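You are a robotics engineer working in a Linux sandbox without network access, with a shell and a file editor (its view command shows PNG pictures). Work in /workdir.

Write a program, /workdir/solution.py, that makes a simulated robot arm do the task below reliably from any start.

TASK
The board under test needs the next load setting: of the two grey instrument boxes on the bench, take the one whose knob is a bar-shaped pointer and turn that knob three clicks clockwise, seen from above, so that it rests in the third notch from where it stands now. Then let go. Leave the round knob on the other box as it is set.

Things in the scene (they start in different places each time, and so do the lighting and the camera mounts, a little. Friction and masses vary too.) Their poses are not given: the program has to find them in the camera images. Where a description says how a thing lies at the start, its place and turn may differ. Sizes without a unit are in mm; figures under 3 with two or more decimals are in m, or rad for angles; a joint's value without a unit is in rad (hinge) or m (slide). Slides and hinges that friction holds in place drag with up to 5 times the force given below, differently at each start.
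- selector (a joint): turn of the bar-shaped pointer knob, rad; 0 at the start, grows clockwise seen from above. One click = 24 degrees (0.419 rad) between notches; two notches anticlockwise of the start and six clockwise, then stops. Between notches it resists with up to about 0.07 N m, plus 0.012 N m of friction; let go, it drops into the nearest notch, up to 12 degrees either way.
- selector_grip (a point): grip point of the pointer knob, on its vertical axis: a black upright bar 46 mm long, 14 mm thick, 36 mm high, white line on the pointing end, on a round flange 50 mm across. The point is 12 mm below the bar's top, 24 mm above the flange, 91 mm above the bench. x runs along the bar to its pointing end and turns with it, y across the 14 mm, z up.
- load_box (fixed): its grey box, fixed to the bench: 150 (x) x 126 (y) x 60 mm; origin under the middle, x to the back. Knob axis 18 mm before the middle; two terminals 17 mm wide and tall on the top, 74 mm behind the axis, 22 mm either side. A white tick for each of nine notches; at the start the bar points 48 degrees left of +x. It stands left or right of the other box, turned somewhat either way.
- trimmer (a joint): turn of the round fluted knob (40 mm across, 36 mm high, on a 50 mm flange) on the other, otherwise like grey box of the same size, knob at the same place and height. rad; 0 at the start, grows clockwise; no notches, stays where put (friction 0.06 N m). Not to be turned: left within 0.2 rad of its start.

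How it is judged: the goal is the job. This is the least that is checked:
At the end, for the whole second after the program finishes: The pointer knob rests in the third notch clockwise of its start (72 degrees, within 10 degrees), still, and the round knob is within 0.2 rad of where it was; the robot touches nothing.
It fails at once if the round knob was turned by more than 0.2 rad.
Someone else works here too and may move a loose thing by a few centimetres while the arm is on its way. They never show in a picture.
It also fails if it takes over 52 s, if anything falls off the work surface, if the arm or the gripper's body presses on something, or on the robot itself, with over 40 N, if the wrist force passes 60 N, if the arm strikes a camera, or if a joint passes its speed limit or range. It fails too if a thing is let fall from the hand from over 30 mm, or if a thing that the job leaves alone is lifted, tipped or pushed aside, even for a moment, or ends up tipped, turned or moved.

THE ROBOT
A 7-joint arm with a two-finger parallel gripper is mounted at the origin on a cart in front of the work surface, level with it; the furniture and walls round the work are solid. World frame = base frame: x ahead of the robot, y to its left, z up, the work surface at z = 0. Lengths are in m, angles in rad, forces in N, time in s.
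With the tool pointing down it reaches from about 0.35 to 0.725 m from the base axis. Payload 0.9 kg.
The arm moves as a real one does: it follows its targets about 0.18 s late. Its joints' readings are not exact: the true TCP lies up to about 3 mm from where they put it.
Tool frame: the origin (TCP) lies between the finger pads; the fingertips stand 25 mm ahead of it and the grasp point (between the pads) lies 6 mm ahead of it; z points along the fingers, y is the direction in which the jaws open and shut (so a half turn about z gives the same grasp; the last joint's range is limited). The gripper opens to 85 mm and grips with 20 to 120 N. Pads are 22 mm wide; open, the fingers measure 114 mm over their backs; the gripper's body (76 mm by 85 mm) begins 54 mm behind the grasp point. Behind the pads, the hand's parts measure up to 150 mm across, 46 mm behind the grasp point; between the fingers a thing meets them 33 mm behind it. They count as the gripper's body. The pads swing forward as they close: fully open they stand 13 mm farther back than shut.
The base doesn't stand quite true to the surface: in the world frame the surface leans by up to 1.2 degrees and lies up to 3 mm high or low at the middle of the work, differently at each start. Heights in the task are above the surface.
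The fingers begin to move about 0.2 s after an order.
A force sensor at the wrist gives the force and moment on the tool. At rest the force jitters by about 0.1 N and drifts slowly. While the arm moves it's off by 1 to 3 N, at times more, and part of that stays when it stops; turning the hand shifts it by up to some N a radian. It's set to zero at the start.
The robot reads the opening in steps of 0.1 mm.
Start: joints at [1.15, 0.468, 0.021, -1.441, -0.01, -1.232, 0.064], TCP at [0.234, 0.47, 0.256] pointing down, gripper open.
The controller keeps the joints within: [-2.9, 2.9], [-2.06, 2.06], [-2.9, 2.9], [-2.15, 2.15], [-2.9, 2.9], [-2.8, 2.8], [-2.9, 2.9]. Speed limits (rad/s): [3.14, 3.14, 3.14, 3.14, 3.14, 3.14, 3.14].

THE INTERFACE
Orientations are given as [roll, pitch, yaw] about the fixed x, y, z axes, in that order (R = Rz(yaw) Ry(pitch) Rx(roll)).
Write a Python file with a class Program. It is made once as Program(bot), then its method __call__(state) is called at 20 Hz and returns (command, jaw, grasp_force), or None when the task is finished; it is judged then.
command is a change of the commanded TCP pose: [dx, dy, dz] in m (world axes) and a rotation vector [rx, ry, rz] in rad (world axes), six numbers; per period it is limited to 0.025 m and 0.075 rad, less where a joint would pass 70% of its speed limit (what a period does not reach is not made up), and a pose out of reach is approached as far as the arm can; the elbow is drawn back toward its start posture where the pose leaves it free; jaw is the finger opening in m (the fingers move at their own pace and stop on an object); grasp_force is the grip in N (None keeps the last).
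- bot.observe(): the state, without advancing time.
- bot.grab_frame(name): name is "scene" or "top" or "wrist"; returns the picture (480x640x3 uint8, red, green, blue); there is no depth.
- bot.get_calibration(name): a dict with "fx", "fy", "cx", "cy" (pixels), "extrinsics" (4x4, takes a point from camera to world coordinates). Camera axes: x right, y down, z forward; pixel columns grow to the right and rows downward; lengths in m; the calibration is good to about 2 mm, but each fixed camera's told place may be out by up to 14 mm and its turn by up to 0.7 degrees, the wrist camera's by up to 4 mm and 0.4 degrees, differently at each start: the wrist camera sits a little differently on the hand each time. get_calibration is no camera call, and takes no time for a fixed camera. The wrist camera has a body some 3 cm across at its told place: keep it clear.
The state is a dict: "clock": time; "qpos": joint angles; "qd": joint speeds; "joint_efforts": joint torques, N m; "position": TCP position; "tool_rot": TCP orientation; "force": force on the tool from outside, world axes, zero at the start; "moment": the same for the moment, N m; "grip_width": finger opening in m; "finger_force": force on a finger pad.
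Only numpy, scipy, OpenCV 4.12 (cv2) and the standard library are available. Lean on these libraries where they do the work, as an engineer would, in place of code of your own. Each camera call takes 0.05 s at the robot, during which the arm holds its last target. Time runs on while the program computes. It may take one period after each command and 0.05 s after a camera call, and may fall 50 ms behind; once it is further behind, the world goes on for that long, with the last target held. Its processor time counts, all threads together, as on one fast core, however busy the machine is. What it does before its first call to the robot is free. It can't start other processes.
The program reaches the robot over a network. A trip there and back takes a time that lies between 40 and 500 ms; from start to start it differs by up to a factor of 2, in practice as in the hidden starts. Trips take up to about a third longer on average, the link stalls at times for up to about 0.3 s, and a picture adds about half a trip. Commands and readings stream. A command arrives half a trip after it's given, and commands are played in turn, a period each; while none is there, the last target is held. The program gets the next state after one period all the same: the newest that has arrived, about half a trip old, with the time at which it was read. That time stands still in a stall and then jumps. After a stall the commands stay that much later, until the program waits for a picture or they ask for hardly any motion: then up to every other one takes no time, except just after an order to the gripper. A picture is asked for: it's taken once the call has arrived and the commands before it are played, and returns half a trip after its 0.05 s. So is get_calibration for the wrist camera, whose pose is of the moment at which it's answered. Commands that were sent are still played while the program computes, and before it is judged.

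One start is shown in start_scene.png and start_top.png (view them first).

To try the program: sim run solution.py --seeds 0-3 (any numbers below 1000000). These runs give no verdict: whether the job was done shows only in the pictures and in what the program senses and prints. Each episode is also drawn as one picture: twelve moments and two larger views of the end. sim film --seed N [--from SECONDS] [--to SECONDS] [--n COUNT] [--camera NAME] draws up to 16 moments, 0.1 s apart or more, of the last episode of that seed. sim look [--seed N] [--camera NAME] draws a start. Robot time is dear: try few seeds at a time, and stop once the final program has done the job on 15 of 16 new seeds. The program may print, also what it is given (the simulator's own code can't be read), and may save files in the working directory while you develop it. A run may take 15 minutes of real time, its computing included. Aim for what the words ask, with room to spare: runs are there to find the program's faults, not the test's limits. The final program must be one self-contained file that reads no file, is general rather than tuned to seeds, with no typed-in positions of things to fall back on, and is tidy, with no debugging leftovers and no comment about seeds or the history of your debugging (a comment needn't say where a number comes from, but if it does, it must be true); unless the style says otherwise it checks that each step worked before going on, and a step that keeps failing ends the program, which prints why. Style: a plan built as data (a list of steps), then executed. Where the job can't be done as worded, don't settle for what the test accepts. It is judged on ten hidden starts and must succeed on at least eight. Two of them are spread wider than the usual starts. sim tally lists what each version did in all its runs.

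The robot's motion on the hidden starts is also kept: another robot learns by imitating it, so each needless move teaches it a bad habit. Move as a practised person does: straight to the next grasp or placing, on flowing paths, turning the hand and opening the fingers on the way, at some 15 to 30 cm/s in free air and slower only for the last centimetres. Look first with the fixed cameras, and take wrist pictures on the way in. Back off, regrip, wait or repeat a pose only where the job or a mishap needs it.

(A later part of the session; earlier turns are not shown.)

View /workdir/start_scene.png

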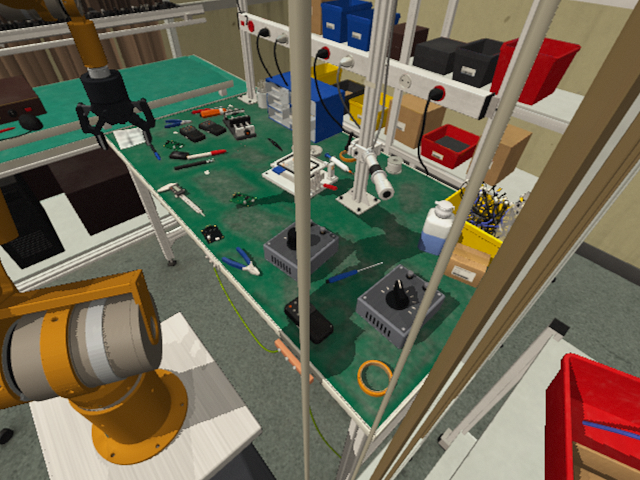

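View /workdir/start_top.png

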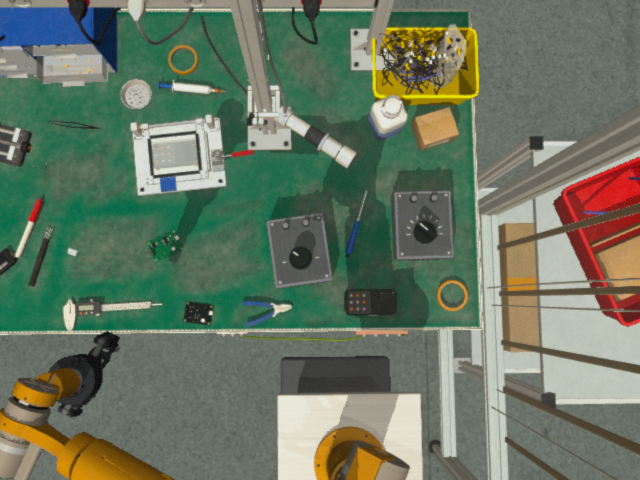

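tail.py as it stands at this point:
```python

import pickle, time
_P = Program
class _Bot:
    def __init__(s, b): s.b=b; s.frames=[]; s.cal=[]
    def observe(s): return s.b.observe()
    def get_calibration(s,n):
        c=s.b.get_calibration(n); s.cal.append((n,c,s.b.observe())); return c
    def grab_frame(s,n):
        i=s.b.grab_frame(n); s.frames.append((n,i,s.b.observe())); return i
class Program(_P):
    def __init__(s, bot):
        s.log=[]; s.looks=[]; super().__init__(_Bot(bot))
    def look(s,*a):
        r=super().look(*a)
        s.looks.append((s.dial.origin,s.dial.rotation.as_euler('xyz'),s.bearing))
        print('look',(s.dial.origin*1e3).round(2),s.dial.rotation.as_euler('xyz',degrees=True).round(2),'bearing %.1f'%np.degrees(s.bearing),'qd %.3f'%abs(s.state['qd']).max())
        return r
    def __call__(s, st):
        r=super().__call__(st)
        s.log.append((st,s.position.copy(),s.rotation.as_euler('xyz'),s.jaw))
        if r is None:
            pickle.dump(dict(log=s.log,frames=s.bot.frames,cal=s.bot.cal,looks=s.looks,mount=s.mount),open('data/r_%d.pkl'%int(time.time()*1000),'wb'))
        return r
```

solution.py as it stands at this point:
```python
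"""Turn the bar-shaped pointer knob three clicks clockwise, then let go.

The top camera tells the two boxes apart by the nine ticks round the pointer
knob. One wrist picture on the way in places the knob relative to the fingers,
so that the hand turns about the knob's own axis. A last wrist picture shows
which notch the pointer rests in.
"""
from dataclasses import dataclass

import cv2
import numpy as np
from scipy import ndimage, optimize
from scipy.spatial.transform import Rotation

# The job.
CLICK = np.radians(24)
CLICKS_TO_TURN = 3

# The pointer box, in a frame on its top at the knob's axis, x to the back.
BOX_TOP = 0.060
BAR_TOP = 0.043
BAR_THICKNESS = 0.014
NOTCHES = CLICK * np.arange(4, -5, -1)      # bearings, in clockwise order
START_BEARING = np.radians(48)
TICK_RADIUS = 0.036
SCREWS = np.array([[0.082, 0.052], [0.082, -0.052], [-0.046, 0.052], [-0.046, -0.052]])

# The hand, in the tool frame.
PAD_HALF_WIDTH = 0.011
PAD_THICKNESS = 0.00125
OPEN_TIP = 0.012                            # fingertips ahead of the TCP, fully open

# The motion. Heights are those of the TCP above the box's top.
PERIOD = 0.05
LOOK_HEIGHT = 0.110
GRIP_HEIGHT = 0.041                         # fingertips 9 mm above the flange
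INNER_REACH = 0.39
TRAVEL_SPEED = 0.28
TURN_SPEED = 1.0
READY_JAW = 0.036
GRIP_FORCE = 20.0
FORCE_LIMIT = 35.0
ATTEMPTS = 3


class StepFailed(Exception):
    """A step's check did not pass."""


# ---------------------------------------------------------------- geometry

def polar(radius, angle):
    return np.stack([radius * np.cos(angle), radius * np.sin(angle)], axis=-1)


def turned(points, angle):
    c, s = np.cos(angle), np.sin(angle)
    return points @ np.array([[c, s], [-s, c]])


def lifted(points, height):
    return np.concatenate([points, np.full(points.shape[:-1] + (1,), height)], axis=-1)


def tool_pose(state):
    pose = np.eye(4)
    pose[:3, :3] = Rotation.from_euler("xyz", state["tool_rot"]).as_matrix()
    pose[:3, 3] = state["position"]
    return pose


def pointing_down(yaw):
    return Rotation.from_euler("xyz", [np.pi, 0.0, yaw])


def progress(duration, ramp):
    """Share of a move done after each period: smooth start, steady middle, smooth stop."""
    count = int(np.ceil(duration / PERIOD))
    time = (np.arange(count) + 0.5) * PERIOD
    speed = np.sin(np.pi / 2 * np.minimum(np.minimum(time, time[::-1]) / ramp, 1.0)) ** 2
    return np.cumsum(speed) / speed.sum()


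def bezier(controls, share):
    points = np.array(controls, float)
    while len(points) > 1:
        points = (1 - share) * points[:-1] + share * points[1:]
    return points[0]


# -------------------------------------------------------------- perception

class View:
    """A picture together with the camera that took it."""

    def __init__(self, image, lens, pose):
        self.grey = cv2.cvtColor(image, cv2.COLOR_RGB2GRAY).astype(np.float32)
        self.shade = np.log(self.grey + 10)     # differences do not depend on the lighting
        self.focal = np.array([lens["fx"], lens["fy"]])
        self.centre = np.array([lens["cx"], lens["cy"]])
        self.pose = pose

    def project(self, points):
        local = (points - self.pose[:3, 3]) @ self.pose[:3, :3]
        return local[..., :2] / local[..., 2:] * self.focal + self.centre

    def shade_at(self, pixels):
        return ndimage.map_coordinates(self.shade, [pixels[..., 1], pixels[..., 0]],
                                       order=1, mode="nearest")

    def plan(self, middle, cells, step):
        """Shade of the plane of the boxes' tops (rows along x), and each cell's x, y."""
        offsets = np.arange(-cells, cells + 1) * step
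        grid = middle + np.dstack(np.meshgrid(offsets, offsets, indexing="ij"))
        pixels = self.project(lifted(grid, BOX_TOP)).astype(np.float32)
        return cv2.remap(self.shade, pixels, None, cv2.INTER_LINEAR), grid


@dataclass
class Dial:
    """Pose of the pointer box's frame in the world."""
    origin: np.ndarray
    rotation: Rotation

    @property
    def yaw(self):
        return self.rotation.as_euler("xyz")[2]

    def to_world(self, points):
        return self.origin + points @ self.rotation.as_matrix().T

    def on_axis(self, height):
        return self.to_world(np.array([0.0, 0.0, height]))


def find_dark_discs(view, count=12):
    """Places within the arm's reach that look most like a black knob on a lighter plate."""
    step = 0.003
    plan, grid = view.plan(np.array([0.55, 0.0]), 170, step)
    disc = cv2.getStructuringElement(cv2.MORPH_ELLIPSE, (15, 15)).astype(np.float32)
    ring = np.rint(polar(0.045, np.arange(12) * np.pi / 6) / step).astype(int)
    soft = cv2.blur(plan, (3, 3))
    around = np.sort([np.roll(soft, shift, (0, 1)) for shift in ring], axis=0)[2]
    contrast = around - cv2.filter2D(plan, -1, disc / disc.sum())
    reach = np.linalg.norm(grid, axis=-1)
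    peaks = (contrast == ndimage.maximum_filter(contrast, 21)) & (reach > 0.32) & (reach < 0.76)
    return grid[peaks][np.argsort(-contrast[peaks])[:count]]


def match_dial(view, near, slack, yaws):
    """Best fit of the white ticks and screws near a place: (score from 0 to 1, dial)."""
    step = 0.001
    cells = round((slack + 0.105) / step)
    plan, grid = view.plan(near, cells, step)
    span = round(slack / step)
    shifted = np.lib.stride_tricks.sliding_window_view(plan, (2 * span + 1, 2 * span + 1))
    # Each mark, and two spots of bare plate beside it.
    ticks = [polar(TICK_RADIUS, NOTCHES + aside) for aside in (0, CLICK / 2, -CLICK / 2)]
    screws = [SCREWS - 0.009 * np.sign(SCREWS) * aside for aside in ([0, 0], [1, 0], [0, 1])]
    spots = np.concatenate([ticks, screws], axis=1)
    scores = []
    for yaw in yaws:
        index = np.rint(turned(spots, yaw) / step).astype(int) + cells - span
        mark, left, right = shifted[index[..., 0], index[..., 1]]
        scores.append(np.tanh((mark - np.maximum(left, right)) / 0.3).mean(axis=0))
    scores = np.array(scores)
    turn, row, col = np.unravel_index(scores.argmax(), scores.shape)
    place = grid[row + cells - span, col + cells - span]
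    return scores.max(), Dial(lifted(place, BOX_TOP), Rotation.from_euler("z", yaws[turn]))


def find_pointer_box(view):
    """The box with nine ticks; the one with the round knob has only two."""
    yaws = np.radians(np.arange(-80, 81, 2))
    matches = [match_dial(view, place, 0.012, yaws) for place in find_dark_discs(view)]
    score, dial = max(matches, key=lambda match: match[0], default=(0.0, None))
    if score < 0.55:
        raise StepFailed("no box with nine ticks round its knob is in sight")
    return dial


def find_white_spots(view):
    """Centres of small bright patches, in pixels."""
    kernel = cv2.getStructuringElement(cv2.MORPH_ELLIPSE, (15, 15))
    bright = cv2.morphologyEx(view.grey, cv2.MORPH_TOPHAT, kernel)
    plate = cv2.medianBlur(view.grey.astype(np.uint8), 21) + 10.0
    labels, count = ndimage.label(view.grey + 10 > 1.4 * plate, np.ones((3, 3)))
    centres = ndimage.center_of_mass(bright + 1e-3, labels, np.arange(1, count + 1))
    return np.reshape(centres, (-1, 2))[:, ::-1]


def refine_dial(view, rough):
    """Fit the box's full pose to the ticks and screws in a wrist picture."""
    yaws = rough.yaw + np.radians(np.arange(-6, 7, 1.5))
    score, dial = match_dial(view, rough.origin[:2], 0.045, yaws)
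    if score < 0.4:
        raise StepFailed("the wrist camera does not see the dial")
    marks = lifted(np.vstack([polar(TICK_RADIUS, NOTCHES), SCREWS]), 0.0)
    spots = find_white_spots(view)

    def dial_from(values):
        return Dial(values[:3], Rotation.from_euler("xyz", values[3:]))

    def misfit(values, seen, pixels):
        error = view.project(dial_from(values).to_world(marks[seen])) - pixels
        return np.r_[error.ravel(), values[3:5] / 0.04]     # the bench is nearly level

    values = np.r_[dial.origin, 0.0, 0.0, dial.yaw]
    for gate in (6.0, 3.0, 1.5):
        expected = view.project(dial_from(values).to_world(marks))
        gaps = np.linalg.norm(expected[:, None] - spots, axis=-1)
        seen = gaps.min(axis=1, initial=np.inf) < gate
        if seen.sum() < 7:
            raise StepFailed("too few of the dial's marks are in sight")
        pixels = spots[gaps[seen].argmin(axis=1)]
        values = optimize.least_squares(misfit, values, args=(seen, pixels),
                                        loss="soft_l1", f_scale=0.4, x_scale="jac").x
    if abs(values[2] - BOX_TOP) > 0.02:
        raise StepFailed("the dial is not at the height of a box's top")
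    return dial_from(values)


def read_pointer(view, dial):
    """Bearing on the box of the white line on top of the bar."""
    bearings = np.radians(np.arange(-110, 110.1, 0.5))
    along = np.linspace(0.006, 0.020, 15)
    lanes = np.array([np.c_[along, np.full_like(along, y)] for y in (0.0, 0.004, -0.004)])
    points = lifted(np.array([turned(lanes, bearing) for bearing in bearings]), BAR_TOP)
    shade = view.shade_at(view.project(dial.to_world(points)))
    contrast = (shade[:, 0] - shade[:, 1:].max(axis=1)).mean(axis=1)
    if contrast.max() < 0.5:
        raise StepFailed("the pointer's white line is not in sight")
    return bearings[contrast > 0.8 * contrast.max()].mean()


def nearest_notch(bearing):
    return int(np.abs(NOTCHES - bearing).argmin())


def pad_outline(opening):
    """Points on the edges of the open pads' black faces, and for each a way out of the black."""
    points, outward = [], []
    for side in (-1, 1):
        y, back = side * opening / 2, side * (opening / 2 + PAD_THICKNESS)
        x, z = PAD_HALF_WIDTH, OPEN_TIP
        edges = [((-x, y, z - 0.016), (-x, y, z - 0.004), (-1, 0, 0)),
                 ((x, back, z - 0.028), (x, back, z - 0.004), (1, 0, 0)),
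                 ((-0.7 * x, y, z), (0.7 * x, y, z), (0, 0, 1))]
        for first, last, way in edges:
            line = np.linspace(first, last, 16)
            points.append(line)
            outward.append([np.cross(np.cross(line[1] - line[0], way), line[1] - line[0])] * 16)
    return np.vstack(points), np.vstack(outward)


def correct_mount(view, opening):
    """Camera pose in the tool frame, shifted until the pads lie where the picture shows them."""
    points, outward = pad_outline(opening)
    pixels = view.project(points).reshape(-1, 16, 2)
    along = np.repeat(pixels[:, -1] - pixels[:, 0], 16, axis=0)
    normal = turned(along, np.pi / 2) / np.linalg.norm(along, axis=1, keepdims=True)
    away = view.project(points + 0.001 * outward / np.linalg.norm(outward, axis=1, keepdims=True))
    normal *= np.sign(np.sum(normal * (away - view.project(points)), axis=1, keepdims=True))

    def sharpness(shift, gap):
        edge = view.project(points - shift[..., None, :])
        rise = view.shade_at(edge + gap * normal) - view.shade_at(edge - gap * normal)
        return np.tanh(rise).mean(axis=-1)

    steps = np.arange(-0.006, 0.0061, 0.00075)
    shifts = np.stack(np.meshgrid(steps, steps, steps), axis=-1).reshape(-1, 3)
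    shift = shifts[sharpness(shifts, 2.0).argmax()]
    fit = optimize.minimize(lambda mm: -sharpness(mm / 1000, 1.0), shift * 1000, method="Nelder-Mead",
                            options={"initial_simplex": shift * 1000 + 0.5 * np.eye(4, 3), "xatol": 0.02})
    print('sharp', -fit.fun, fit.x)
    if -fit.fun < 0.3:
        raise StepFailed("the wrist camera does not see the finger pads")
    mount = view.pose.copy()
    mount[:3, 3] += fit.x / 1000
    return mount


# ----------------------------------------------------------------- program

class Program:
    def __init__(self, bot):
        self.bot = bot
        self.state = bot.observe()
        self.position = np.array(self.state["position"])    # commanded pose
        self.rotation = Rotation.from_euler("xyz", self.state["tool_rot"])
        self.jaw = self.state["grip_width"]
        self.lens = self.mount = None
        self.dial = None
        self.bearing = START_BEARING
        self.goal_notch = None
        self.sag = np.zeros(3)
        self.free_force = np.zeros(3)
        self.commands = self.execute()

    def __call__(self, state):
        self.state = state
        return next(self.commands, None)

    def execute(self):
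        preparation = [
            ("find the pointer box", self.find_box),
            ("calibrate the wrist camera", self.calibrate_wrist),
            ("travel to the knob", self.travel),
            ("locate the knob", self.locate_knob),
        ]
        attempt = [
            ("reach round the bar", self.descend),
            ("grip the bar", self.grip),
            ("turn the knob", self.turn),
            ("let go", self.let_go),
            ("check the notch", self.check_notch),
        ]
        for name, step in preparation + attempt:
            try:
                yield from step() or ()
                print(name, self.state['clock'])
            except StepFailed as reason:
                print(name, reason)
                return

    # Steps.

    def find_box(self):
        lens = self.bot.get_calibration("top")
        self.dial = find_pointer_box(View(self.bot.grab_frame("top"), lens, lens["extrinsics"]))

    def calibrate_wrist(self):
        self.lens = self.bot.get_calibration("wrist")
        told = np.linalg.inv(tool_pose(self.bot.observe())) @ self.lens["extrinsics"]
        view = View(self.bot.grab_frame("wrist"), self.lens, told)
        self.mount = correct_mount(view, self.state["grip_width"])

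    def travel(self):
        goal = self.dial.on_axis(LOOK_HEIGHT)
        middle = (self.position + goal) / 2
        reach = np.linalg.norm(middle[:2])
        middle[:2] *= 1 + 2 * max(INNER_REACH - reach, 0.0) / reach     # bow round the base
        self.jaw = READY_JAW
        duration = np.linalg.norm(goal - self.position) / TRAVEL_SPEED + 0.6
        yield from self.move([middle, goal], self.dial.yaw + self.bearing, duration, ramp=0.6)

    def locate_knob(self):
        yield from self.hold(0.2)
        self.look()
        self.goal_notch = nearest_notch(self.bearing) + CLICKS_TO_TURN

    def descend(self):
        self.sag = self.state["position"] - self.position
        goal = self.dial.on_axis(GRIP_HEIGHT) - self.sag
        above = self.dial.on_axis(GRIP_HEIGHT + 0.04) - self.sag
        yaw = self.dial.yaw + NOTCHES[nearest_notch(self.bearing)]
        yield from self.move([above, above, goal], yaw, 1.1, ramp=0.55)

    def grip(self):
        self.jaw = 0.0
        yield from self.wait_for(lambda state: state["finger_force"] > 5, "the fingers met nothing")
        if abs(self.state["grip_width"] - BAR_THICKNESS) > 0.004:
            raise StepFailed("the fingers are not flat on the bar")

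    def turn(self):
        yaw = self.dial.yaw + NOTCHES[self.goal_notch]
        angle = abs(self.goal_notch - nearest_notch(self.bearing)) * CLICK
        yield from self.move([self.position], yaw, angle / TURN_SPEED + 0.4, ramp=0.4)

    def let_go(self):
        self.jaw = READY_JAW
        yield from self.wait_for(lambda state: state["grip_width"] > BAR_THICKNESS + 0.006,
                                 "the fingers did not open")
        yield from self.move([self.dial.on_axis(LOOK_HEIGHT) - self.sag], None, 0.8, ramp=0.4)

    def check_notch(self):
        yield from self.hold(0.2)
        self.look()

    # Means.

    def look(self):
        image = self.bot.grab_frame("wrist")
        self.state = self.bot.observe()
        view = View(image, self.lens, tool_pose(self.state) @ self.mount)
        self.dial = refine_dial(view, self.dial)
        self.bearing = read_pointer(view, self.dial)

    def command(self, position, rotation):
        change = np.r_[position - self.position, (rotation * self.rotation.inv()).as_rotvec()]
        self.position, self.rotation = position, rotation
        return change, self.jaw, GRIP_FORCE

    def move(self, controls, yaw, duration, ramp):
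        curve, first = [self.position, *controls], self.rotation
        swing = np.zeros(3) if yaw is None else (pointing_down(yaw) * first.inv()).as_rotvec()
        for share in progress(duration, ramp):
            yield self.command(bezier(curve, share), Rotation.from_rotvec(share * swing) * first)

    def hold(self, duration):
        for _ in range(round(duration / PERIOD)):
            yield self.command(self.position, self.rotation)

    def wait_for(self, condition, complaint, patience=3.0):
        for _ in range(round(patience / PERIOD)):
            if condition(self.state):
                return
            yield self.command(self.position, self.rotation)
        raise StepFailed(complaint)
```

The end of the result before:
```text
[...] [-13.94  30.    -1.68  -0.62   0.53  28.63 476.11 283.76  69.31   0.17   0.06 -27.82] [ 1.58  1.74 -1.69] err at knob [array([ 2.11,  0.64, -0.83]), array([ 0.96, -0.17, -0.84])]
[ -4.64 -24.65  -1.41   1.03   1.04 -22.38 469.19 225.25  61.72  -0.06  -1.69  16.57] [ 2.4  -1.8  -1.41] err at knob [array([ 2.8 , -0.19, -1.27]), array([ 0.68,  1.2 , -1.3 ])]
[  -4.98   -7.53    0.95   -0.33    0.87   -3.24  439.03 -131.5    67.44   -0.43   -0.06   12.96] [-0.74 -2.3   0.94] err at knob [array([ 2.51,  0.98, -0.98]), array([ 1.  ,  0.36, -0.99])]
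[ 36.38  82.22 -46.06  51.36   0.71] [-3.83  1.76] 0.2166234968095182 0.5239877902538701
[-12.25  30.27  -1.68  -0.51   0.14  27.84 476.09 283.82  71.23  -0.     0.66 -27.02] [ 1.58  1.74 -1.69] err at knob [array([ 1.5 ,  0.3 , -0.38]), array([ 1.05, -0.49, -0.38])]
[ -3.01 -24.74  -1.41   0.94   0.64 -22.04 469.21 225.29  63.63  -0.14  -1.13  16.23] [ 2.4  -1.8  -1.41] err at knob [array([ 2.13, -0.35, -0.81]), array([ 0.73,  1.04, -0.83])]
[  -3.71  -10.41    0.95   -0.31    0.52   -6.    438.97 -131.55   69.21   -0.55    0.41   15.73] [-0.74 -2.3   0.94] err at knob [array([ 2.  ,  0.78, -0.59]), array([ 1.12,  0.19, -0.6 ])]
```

```bash
cd /workdir; cat > ba2.py <<'E'
exec(open('ba.py').read().split('def res')[0].replace('print(k,','(k,').replace('<2.5','<3.5'))
def model(g): return np.vstack([lifted(polar(g[0]/1e3,NOTCHES),0.),np.array([[g[1],g[3],g[4]],[g[1],-g[3],g[4]],[g[2],g[3],g[4]],[g[2],-g[3],g[4]]])/1e3])
def res(p,full=False):
    g=p[:8];M=model(np.r_[36,g[1:]]);r=[]
    for i,(k,v,H,seen,px) in enumerate(obs):
        q=p[8+6*i:14+6*i]
        u=v.project(Dial(q[:3]/1e3,Rotation.from_euler('xyz',q[3:],degrees=True)).to_world(M[seen]))
        n=(u-v.centre)/v.focal;u=v.centre+v.focal*n*(1+g[5]+g[6]*(n**2).sum(1,keepdims=True))
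        r.append((u-px).ravel())
    return r if full else np.concatenate(r+[g[5:8]*W])
p0=np.r_[36,82,-46,52,0,0,0,0,np.concatenate([np.r_[D[o[0]]['dial'][0]*1e3,0,0,np.degrees(D[o[0]]['dial'][1])] for o in obs])]
for W in (1e5,np.array([1e5,1,1])):
  f=optimize.least_squares(res,p0,loss='soft_l1',f_scale=.2,x_scale='jac',max_nfev=60);print(f.x[:5],f.x[5:7]*100,np.median(abs(f.fun)),f.fun.std())
  print(f.x[8:].reshape(-1,6))
for o,r in zip(obs[:6],res(f.x,True)): print(np.flatnonzero(o[3]),np.hypot(*r.reshape(-1,2).T))
cv2.imwrite('m.png',np.hstack([cv2.resize(D[0]['out'][i][0][60:400,150:480,::-1],None,fx=3,fy=3,interpolation=cv2.INTER_NEAREST) for i in (1,3)]))
E
python3 ba2.py
```

View /workdir/m.png

```text
[-61.2   81.66 -45.72  50.91   0.7 ] [0. 0.] 0.050162422115135996 0.2775859689292594
[[ 474.38  283.12   65.34    0.28    0.63    0.83]
 [ 474.99  283.36   65.45    0.5     0.54    0.77]
 [ 473.84  282.9    65.45   -0.34    0.97    0.8 ]
 [ 474.94  283.65   66.19    0.54    0.26    0.84]
 [ 474.39  283.09   64.71    0.31    0.12    0.79]
 [ 475.55  283.65   65.72    1.11   -0.7     0.86]
 [ 469.71  224.11   58.15   -0.53   -1.13   -5.86]
 [ 470.58  225.13   59.22    0.09   -0.68   -5.85]
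 [ 468.34  223.06   57.95   -0.78   -0.76   -5.88]
 [ 469.19  224.58   59.05   -0.46   -0.71   -5.86]
 [ 468.69  224.63   58.13   -0.39   -0.46   -5.9 ]
 [ 469.51  225.52   59.06    0.72   -1.2    -5.83]
 [ 439.09 -131.65   63.8    -0.41    0.27    9.78]
 [ 439.58 -131.46   63.78   -0.22    0.22    9.79]
 [ 438.   -131.61   63.28   -0.36    0.39    9.76]
 [ 439.09 -131.86   64.63   -0.71    0.24    9.81]
 [ 437.91 -131.54   63.29   -0.72    0.5     9.74]
 [ 438.95 -131.43   64.      0.36   -0.34    9.75]]
[-60.94  81.64 -45.71  50.9    0.68] [0.   0.24] 0.05146396136655085 0.277767246061982
[[ 474.38  283.12   65.33    0.27    0.63    0.83]
 [ 474.99  283.36   65.43    0.5     0.54    0.77]
 [ 473.84  282.89   65.46   -0.35    0.98    0.8 ]
 [ 474.93  283.66   66.17    0.52    0.28    0.84]
 [ 474.38  283.09   64.7     0.31    0.14    0.79]
 [ 475.56  283.65   65.71    1.11   -0.67    0.87]
 [ 469.71  224.11   58.15   -0.53   -1.12   -5.86]
 [ 470.58  225.13   59.2     0.09   -0.69   -5.85]
 [ 468.34  223.05   57.94   -0.77   -0.75   -5.88]
 [ 469.19  224.58   59.04   -0.47   -0.7    -5.85]
 [ 468.69  224.64   58.12   -0.39   -0.44   -5.9 ]
 [ 469.51  225.52   59.05    0.71   -1.17   -5.83]
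 [ 439.09 -131.65   63.79   -0.41    0.28    9.78]
 [ 439.58 -131.46   63.76   -0.22    0.23    9.78]
 [ 438.   -131.61   63.28   -0.36    0.4     9.76]
 [ 439.09 -131.86   64.61   -0.72    0.25    9.81]
 [ 437.91 -131.54   63.29   -0.73    0.51    9.74]
 [ 438.96 -131.42   63.99    0.36   -0.31    9.75]]
[ 0  1  2  3  4  5  6  7  8  9 10 11 12] [0.1  0.14 0.13 0.01 0.01 0.11 0.04 0.08 0.07 0.07 0.04 0.01 0.08]
[ 0  1  2  3  4  5  6  7  8  9 11] [0.08 0.13 0.04 0.22 0.38 0.06 0.3  0.19 0.1  0.1  0.21]
[ 0  1  2  3  4  5  6  7  8  9 10 11 12] [0.06 0.07 0.15 0.06 0.09 0.05 0.16 0.16 0.29 0.1  0.05 0.13 1.06]
[ 1  2  3  4  5  6  7  8  9 10 11 12] [0.2  0.11 0.06 0.06 0.07 0.01 0.85 0.06 0.17 0.21 0.29 0.14]
[ 0  2  3  4  5  6  7  8  9 10 11 12] [0.16 0.13 0.09 0.12 0.1  0.1  0.08 0.09 0.54 0.1  0.22 0.12]
[ 0  1  3  5  6  7  8  9 10 12] [0.05 0.15 0.2  0.07 0.16 0.26 0.13 2.69 0.46 0.32]
```

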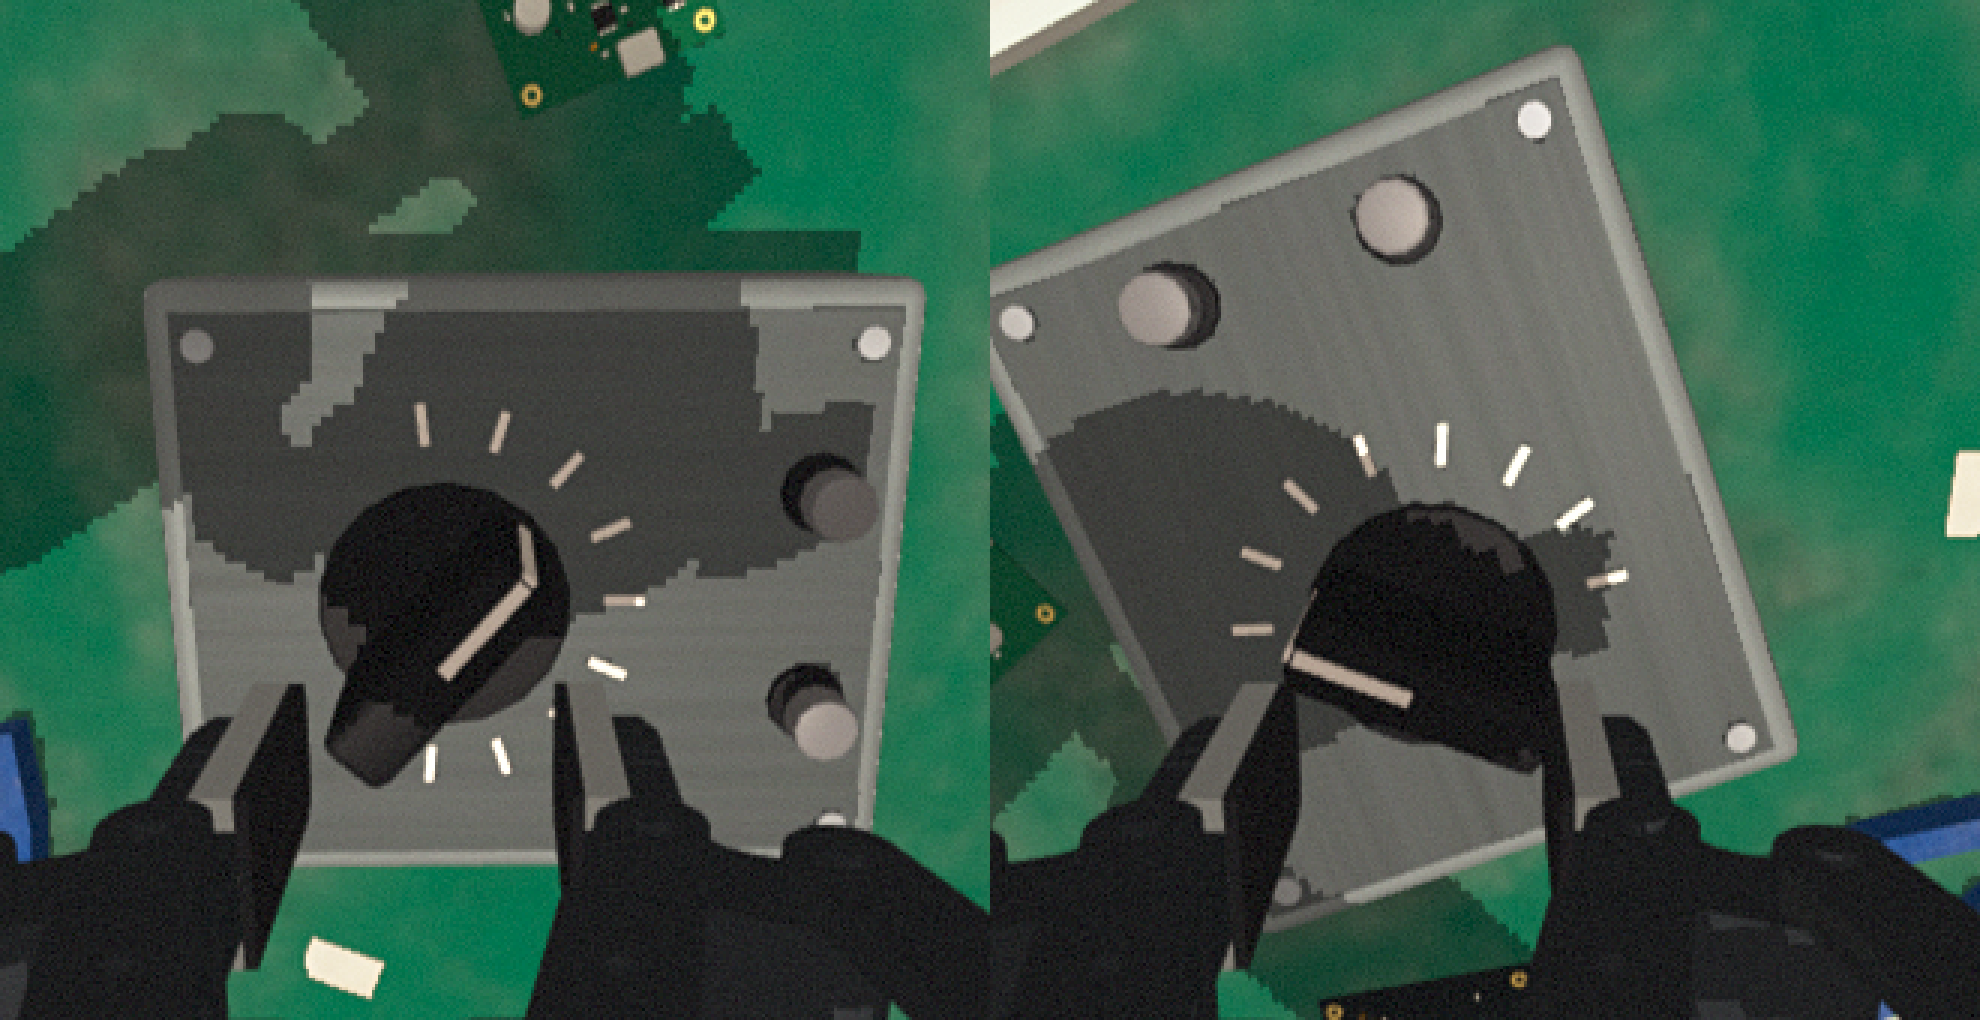

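```bash
cd /workdir; python3 - <<'E'
s=open('solution.py').read()
def rep(a,b):
    global s
    assert a in s,a
    s=s.replace(a,b)
rep("SCREWS = np.array([[0.082, 0.052], [0.082, -0.052], [-0.046, 0.052], [-0.046, -0.052]])",
"SCREWS = np.array([(x, y) for x in (0.0817, -0.0457) for y in (0.0509, -0.0509)])\nSCREW_HEIGHT = 0.0007                       # above the ticks")
rep("""        self.grey = cv2.cvtColor(image, cv2.COLOR_RGB2GRAY).astype(np.float32)
        self.shade = np.log(self.grey + 10)     # differences do not depend on the lighting
""","""        grey = cv2.cvtColor(image, cv2.COLOR_RGB2GRAY).astype(np.float32)
        self.shade = np.log(grey + 10)      # its differences hardly depend on the lighting
""")
a=s.index("    kernel = cv2.getStructuringElement(cv2.MORPH_ELLIPSE, (15, 15))\n    bright");b=s.index("    return np.reshape(centres")
s=s[:a]+"""    kernel = cv2.getStructuringElement(cv2.MORPH_ELLIPSE, (17, 17))
    bright = cv2.morphologyEx(view.shade, cv2.MORPH_TOPHAT, kernel)
    labels, count = ndimage.label(bright > 0.35, np.ones((3, 3)))
    centres = ndimage.center_of_mass(bright - 0.3, labels, np.arange(1, count + 1))
"""+s[b:]
rep("marks = lifted(np.vstack([polar(TICK_RADIUS, NOTCHES), SCREWS]), 0.0)","marks = np.vstack([lifted(polar(TICK_RADIUS, NOTCHES), 0.0), lifted(SCREWS, SCREW_HEIGHT)])")
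rep("(6.0, 3.0, 1.5)","(6.0, 2.5, 1.0)")
rep("f_scale=0.4","f_scale=0.2")
rep("values[3:5] / 0.04]","values[3:5] / 0.06]")
a=s.index("def pad_outline");b=s.index("def correct_mount")
s=s[:a]+'''def pad_edges(view, opening):
    """Points on the edges of the open pads' black faces, and their outward normals in the picture."""
    points, normals = [], []
    x, z = PAD_HALF_WIDTH, OPEN_TIP
    for side in (-1, 1):
        face, back = side * opening / 2, side * (opening / 2 + PAD_THICKNESS)
        inside = view.project(np.array([0.0, face, z - 0.010]))
        for ends in [((-x, face, z - 0.016), (-x, face, z - 0.004)),
                     ((x, back, z - 0.028), (x, back, z - 0.004)),
                     ((-0.7 * x, face, z), (0.7 * x, face, z))]:
            first, last = view.project(np.array(ends))
            normal = turned(last - first, np.pi / 2) / np.linalg.norm(last - first)
            points += list(np.linspace(*ends, 16))
            normals += [normal * np.sign(normal @ (first - inside))] * 16
    return np.array(points), np.array(normals)


'''+s[b:]
a=s.index("    points, outward = pad_outline");b=s.index("    mount = view.pose.copy()")
s=s[:a]+'''    points, normals = pad_edges(view, opening)

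    def sharpness(shift_mm, gap):
        edge = view.project(points - shift_mm[..., None, :] / 1000)
        rise = view.shade_at(edge + gap * normals) - view.shade_at(edge - gap * normals)
        return np.tanh(rise).mean(axis=-1)

    steps = np.linspace(-6, 6, 17)
    shifts = np.stack(np.meshgrid(steps, steps, steps), axis=-1).reshape(-1, 3)
    rough = shifts[sharpness(shifts, 2.0).argmax()]
    fit = optimize.minimize(lambda shift: -sharpness(shift, 1.0), rough, method="Nelder-Mead",
                            options={"initial_simplex": rough + 0.5 * np.eye(4, 3), "xatol": 0.02})
    if -fit.fun < 0.3:
        raise StepFailed("the wrist camera does not see the finger pads")
'''+s[b:]
rep("FORCE_LIMIT = 35.0\n","FORCE_LIMIT = 40.0\nYIELD_RATE = 0.15                           # share of the hand's deflection given way to per period\n")
rep("from dataclasses import dataclass\n","from dataclasses import dataclass\nfrom typing import Callable, Optional\n")
a=s.index("class Program:")
s=s[:a]+'''@dataclass
class Step:
    name: str
    action: Callable                    # a generator of commands, or a plain call if it only looks
    retry_from: Optional[str] = None    # where the plan resumes if the step fails
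    at_knob: bool = False               # if so, the hand lets go and backs off after a failure


class Program:
    def __init__(self, bot):
        self.bot = bot
        self.state = bot.observe()
        self.position = np.array(self.state["position"])    # commanded pose and opening
        self.rotation = Rotation.from_euler("xyz", self.state["tool_rot"])
        self.jaw = self.state["grip_width"]
        self.lens = self.mount = None                       # wrist camera
        self.dial = None
        self.notch = self.goal_notch = None                 # indices into NOTCHES
        plan = [
            Step("find the box", self.find_box, "find the box"),
            Step("calibrate the wrist camera", self.calibrate_wrist, "calibrate the wrist camera"),
            Step("travel to the knob", self.travel),
            Step("locate the knob", self.locate_knob, "locate the knob"),
            Step("straddle the bar", self.straddle, "locate the knob", at_knob=True),
            Step("grip the bar", self.grip, "locate the knob", at_knob=True),
            Step("turn the knob", self.turn, "locate the knob", at_knob=True),
            Step("let go", self.let_go, "let go"),
            Step("check the notch", self.check_notch, "locate the knob"),
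        ]
        self.commands = self.execute(plan)

    def __call__(self, state):
        self.state = state
        return next(self.commands, None)

    def execute(self, plan):
        names = [step.name for step in plan]
        failures = dict.fromkeys(names, 0)
        index = 0
        while index < len(plan):
            step = plan[index]
            try:
                yield from step.action() or ()
                index += 1
            except StepFailed as reason:
                print(f"Could not {step.name}: {reason}.")
                failures[step.name] += 1
                if step.at_knob:
                    yield from self.back_off()
                if step.retry_from is None or failures[step.name] == ATTEMPTS:
                    print("Stopping: the job is not confirmed done.")
                    return
                index = names.index(step.retry_from)
        print(f"Done: the pointer rests {CLICKS_TO_TURN} notches clockwise of where it stood.")

    # The steps.

    def find_box(self):
        lens = self.bot.get_calibration("top")
        self.dial = find_pointer_box(View(self.bot.grab_frame("top"), lens, lens["extrinsics"]))

    def calibrate_wrist(self):
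        self.lens = self.bot.get_calibration("wrist")
        told = np.linalg.inv(tool_pose(self.bot.observe())) @ self.lens["extrinsics"]
        view = View(self.bot.grab_frame("wrist"), self.lens, told)
        self.mount = correct_mount(view, self.state["grip_width"])

    def travel(self):
        goal = self.dial.on_axis(LOOK_HEIGHT)
        middle = (self.position + goal) / 2
        reach = np.linalg.norm(middle[:2])
        middle[:2] *= 1 + 2 * max(INNER_REACH - reach, 0.0) / reach     # bow round the base
        self.jaw = READY_JAW
        duration = np.linalg.norm(goal - self.position) / TRAVEL_SPEED + 0.6
        yield from self.move([middle, goal], self.facing(START_BEARING), duration, ramp=0.6)

    def locate_knob(self):
        yield from self.look()
        if self.goal_notch is None:
            if self.notch + CLICKS_TO_TURN >= len(NOTCHES):
                raise StepFailed("the pointer stands too near its stop")
            self.goal_notch = self.notch + CLICKS_TO_TURN

    def straddle(self):
        above, goal = self.dial.on_axis(GRIP_HEIGHT + 0.045), self.dial.on_axis(GRIP_HEIGHT)
        yield from self.move([above, above, goal], self.facing(NOTCHES[self.notch]), 1.1, ramp=0.55)

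    def grip(self):
        self.jaw = 0.0
        yield from self.wait_for(lambda state: state["finger_force"] > GRIP_FORCE / 2
                                 and state["grip_width"] < BAR_THICKNESS + 0.002,
                                 "the pads did not close flat on the bar")
        if self.state["grip_width"] < BAR_THICKNESS - 0.004:
            raise StepFailed("the bar is not between the fingers")

    def turn(self):
        """Turn about the knob's axis, giving way sideways to wherever the knob holds the hand."""
        goal = self.facing(NOTCHES[self.goal_notch])
        swing = Slerp([0, 1], Rotation.concatenate([self.rotation, goal]))
        duration = abs(self.goal_notch - self.notch) * CLICK / TURN_SPEED + 0.4
        for share in progress(duration, ramp=0.4):
            self.check_force()
            if abs(self.state["grip_width"] - BAR_THICKNESS) > 0.004:
                raise StepFailed("the bar slipped in the fingers")
            deflection = (self.state["position"] - self.position) * [1, 1, 0]
            yield self.command(self.position + YIELD_RATE * deflection, swing(share))

    def let_go(self):
        self.jaw = READY_JAW
        yield from self.wait_for(lambda state: state["grip_width"] > BAR_THICKNESS + 0.003,
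                                 "the fingers did not open")
        yield from self.rise()

    def check_notch(self):
        yield from self.look()
        if self.notch != self.goal_notch:
            raise StepFailed(f"the pointer is {self.notch - self.goal_notch:+d} notches off")

    # What the steps are made of.

    def look(self):
        """Update the dial's pose and the pointer's notch from a wrist picture."""
        yield from self.hold(0.25)      # the arm lags its target
        image = self.bot.grab_frame("wrist")
        self.state = self.bot.observe()
        view = View(image, self.lens, tool_pose(self.state) @ self.mount)
        self.dial = refine_dial(view, self.dial)
        self.notch = nearest_notch(read_pointer(view, self.dial))

    def facing(self, bearing):
        """The hand pointing down, its pads parallel to a bar at that bearing on the box."""
        return Rotation.from_euler("xyz", [np.pi, 0.0, self.dial.yaw + bearing])

    def rise(self):
        top = lifted(self.position[:2], self.dial.origin[2] + LOOK_HEIGHT)
        yield from self.move([top], self.rotation, 0.8, ramp=0.4, guarded=False)

    def back_off(self):
        self.jaw = READY_JAW
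        yield from self.hold(0.4)
        yield from self.rise()

    def move(self, controls, rotation, duration, ramp, guarded=True):
        """Follow a Bezier curve from the present target, turning the hand on the way."""
        curve = [self.position, *controls]
        swing = Slerp([0, 1], Rotation.concatenate([self.rotation, rotation]))
        for share in progress(duration, ramp):
            if guarded:
                self.check_force()
            yield self.command(bezier(curve, share), swing(share))

    def hold(self, duration):
        for _ in range(round(duration / PERIOD)):
            yield self.command(self.position, self.rotation)

    def wait_for(self, condition, complaint, patience=2.5):
        for _ in range(round(patience / PERIOD)):
            if condition(self.state):
                return
            yield from self.hold(PERIOD)
        raise StepFailed(complaint)

    def check_force(self):
        force = np.linalg.norm(self.state["force"])
        if force > FORCE_LIMIT:
            raise StepFailed(f"the wrist feels {force:.0f} N")

    def command(self, position, rotation):
        change = np.r_[position - self.position, (rotation * self.rotation.inv()).as_rotvec()]
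        self.position, self.rotation = position, rotation
        return change, self.jaw, GRIP_FORCE
'''
rep("import Rotation\n","import Rotation, Slerp\n")
rep('''def pointing_down(yaw):
    return Rotation.from_euler("xyz", [np.pi, 0.0, yaw])


''','')
rep("    return np.cumsum(speed) / speed.sum()","    done = np.cumsum(speed)\n    return done / done[-1]")
open('solution.py','w').write(s)
t=open('tail.py').read()
a=t.index("    def look");b=t.index("    def __call__")
t=t[:a]+'''    def look(s,*a):
        yield from super().look(*a)
        v=View(s.bot.frames[-1][1],s.lens,tool_pose(s.state)@s.mount)
        s.looks.append((s.dial.origin,s.dial.rotation.as_euler('xyz')))
        print('look',(s.dial.origin*1e3).round(1),s.dial.rotation.as_euler('xyz',degrees=True).round(1),'bearing %.1f'%np.degrees(read_pointer(v,s.dial)),'off',((s.state['position']-s.position)*1e3).round(1))
'''+t[b:]
open('tail.py','w').write(t)
E
cat > e.py <<'E'
import pickle,glob
from solution import *
np.set_printoptions(suppress=True,precision=2,linewidth=150)
def err(lens,mount,d0,pair):
    P=[];Rs=[];B=[]
    for im,st in pair:
        v=View(im,lens,tool_pose(st)@mount);dl=refine_dial(v,d0);P.append(dl.origin);Rs.append(tool_pose(st)[:2,:2]);B.append(np.degrees(read_pointer(v,dl)))
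    return np.r_[np.linalg.solve(Rs[0]-Rs[1],(P[0]-P[1])[:2])*1e3,(P[0]-P[1])[2]*1e3,B]
E=[]
for f in sorted(glob.glob('data/c_*')):
    d=pickle.load(open(f,'rb'));m=correct_mount(View(d['im0'],d['lens'],d['told']),.0854)
    E.append(err(d['lens'],m,Dial(d['dial'][0],Rotation.from_euler('z',d['dial'][1])),[d['out'][0],d['out'][4]]))
for f in sorted(glob.glob('data/r_*')):
    d=pickle.load(open(f,'rb'));n,c,st=d['cal'][1];m=correct_mount(View(d['frames'][1][1],c,np.linalg.inv(tool_pose(st))@c['extrinsics']),.0854)
    E.append(err(c,m,Dial(d['looks'][0][0],Rotation.from_euler('xyz',d['looks'][0][1])),[x[1:] for x in d['frames'][2:4]]))
print(np.array(E),np.mean(E,0),np.std(E,0))
E
python3 e.py
```

```text
[[  0.01  -0.02   0.61  47.25  45.75]
 [ -0.2    0.68   0.08  47.75  46.5 ]
 [ -0.12   0.72   0.54  47.5   46.25]
 [ -0.66  -0.44  -1.35  48.   -24.  ]
 [ -1.07  -0.37  -1.09  48.5  -24.  ]] [-0.41  0.12 -0.24 47.8  18.1 ] [ 0.4   0.5   0.82  0.43 34.38]
```

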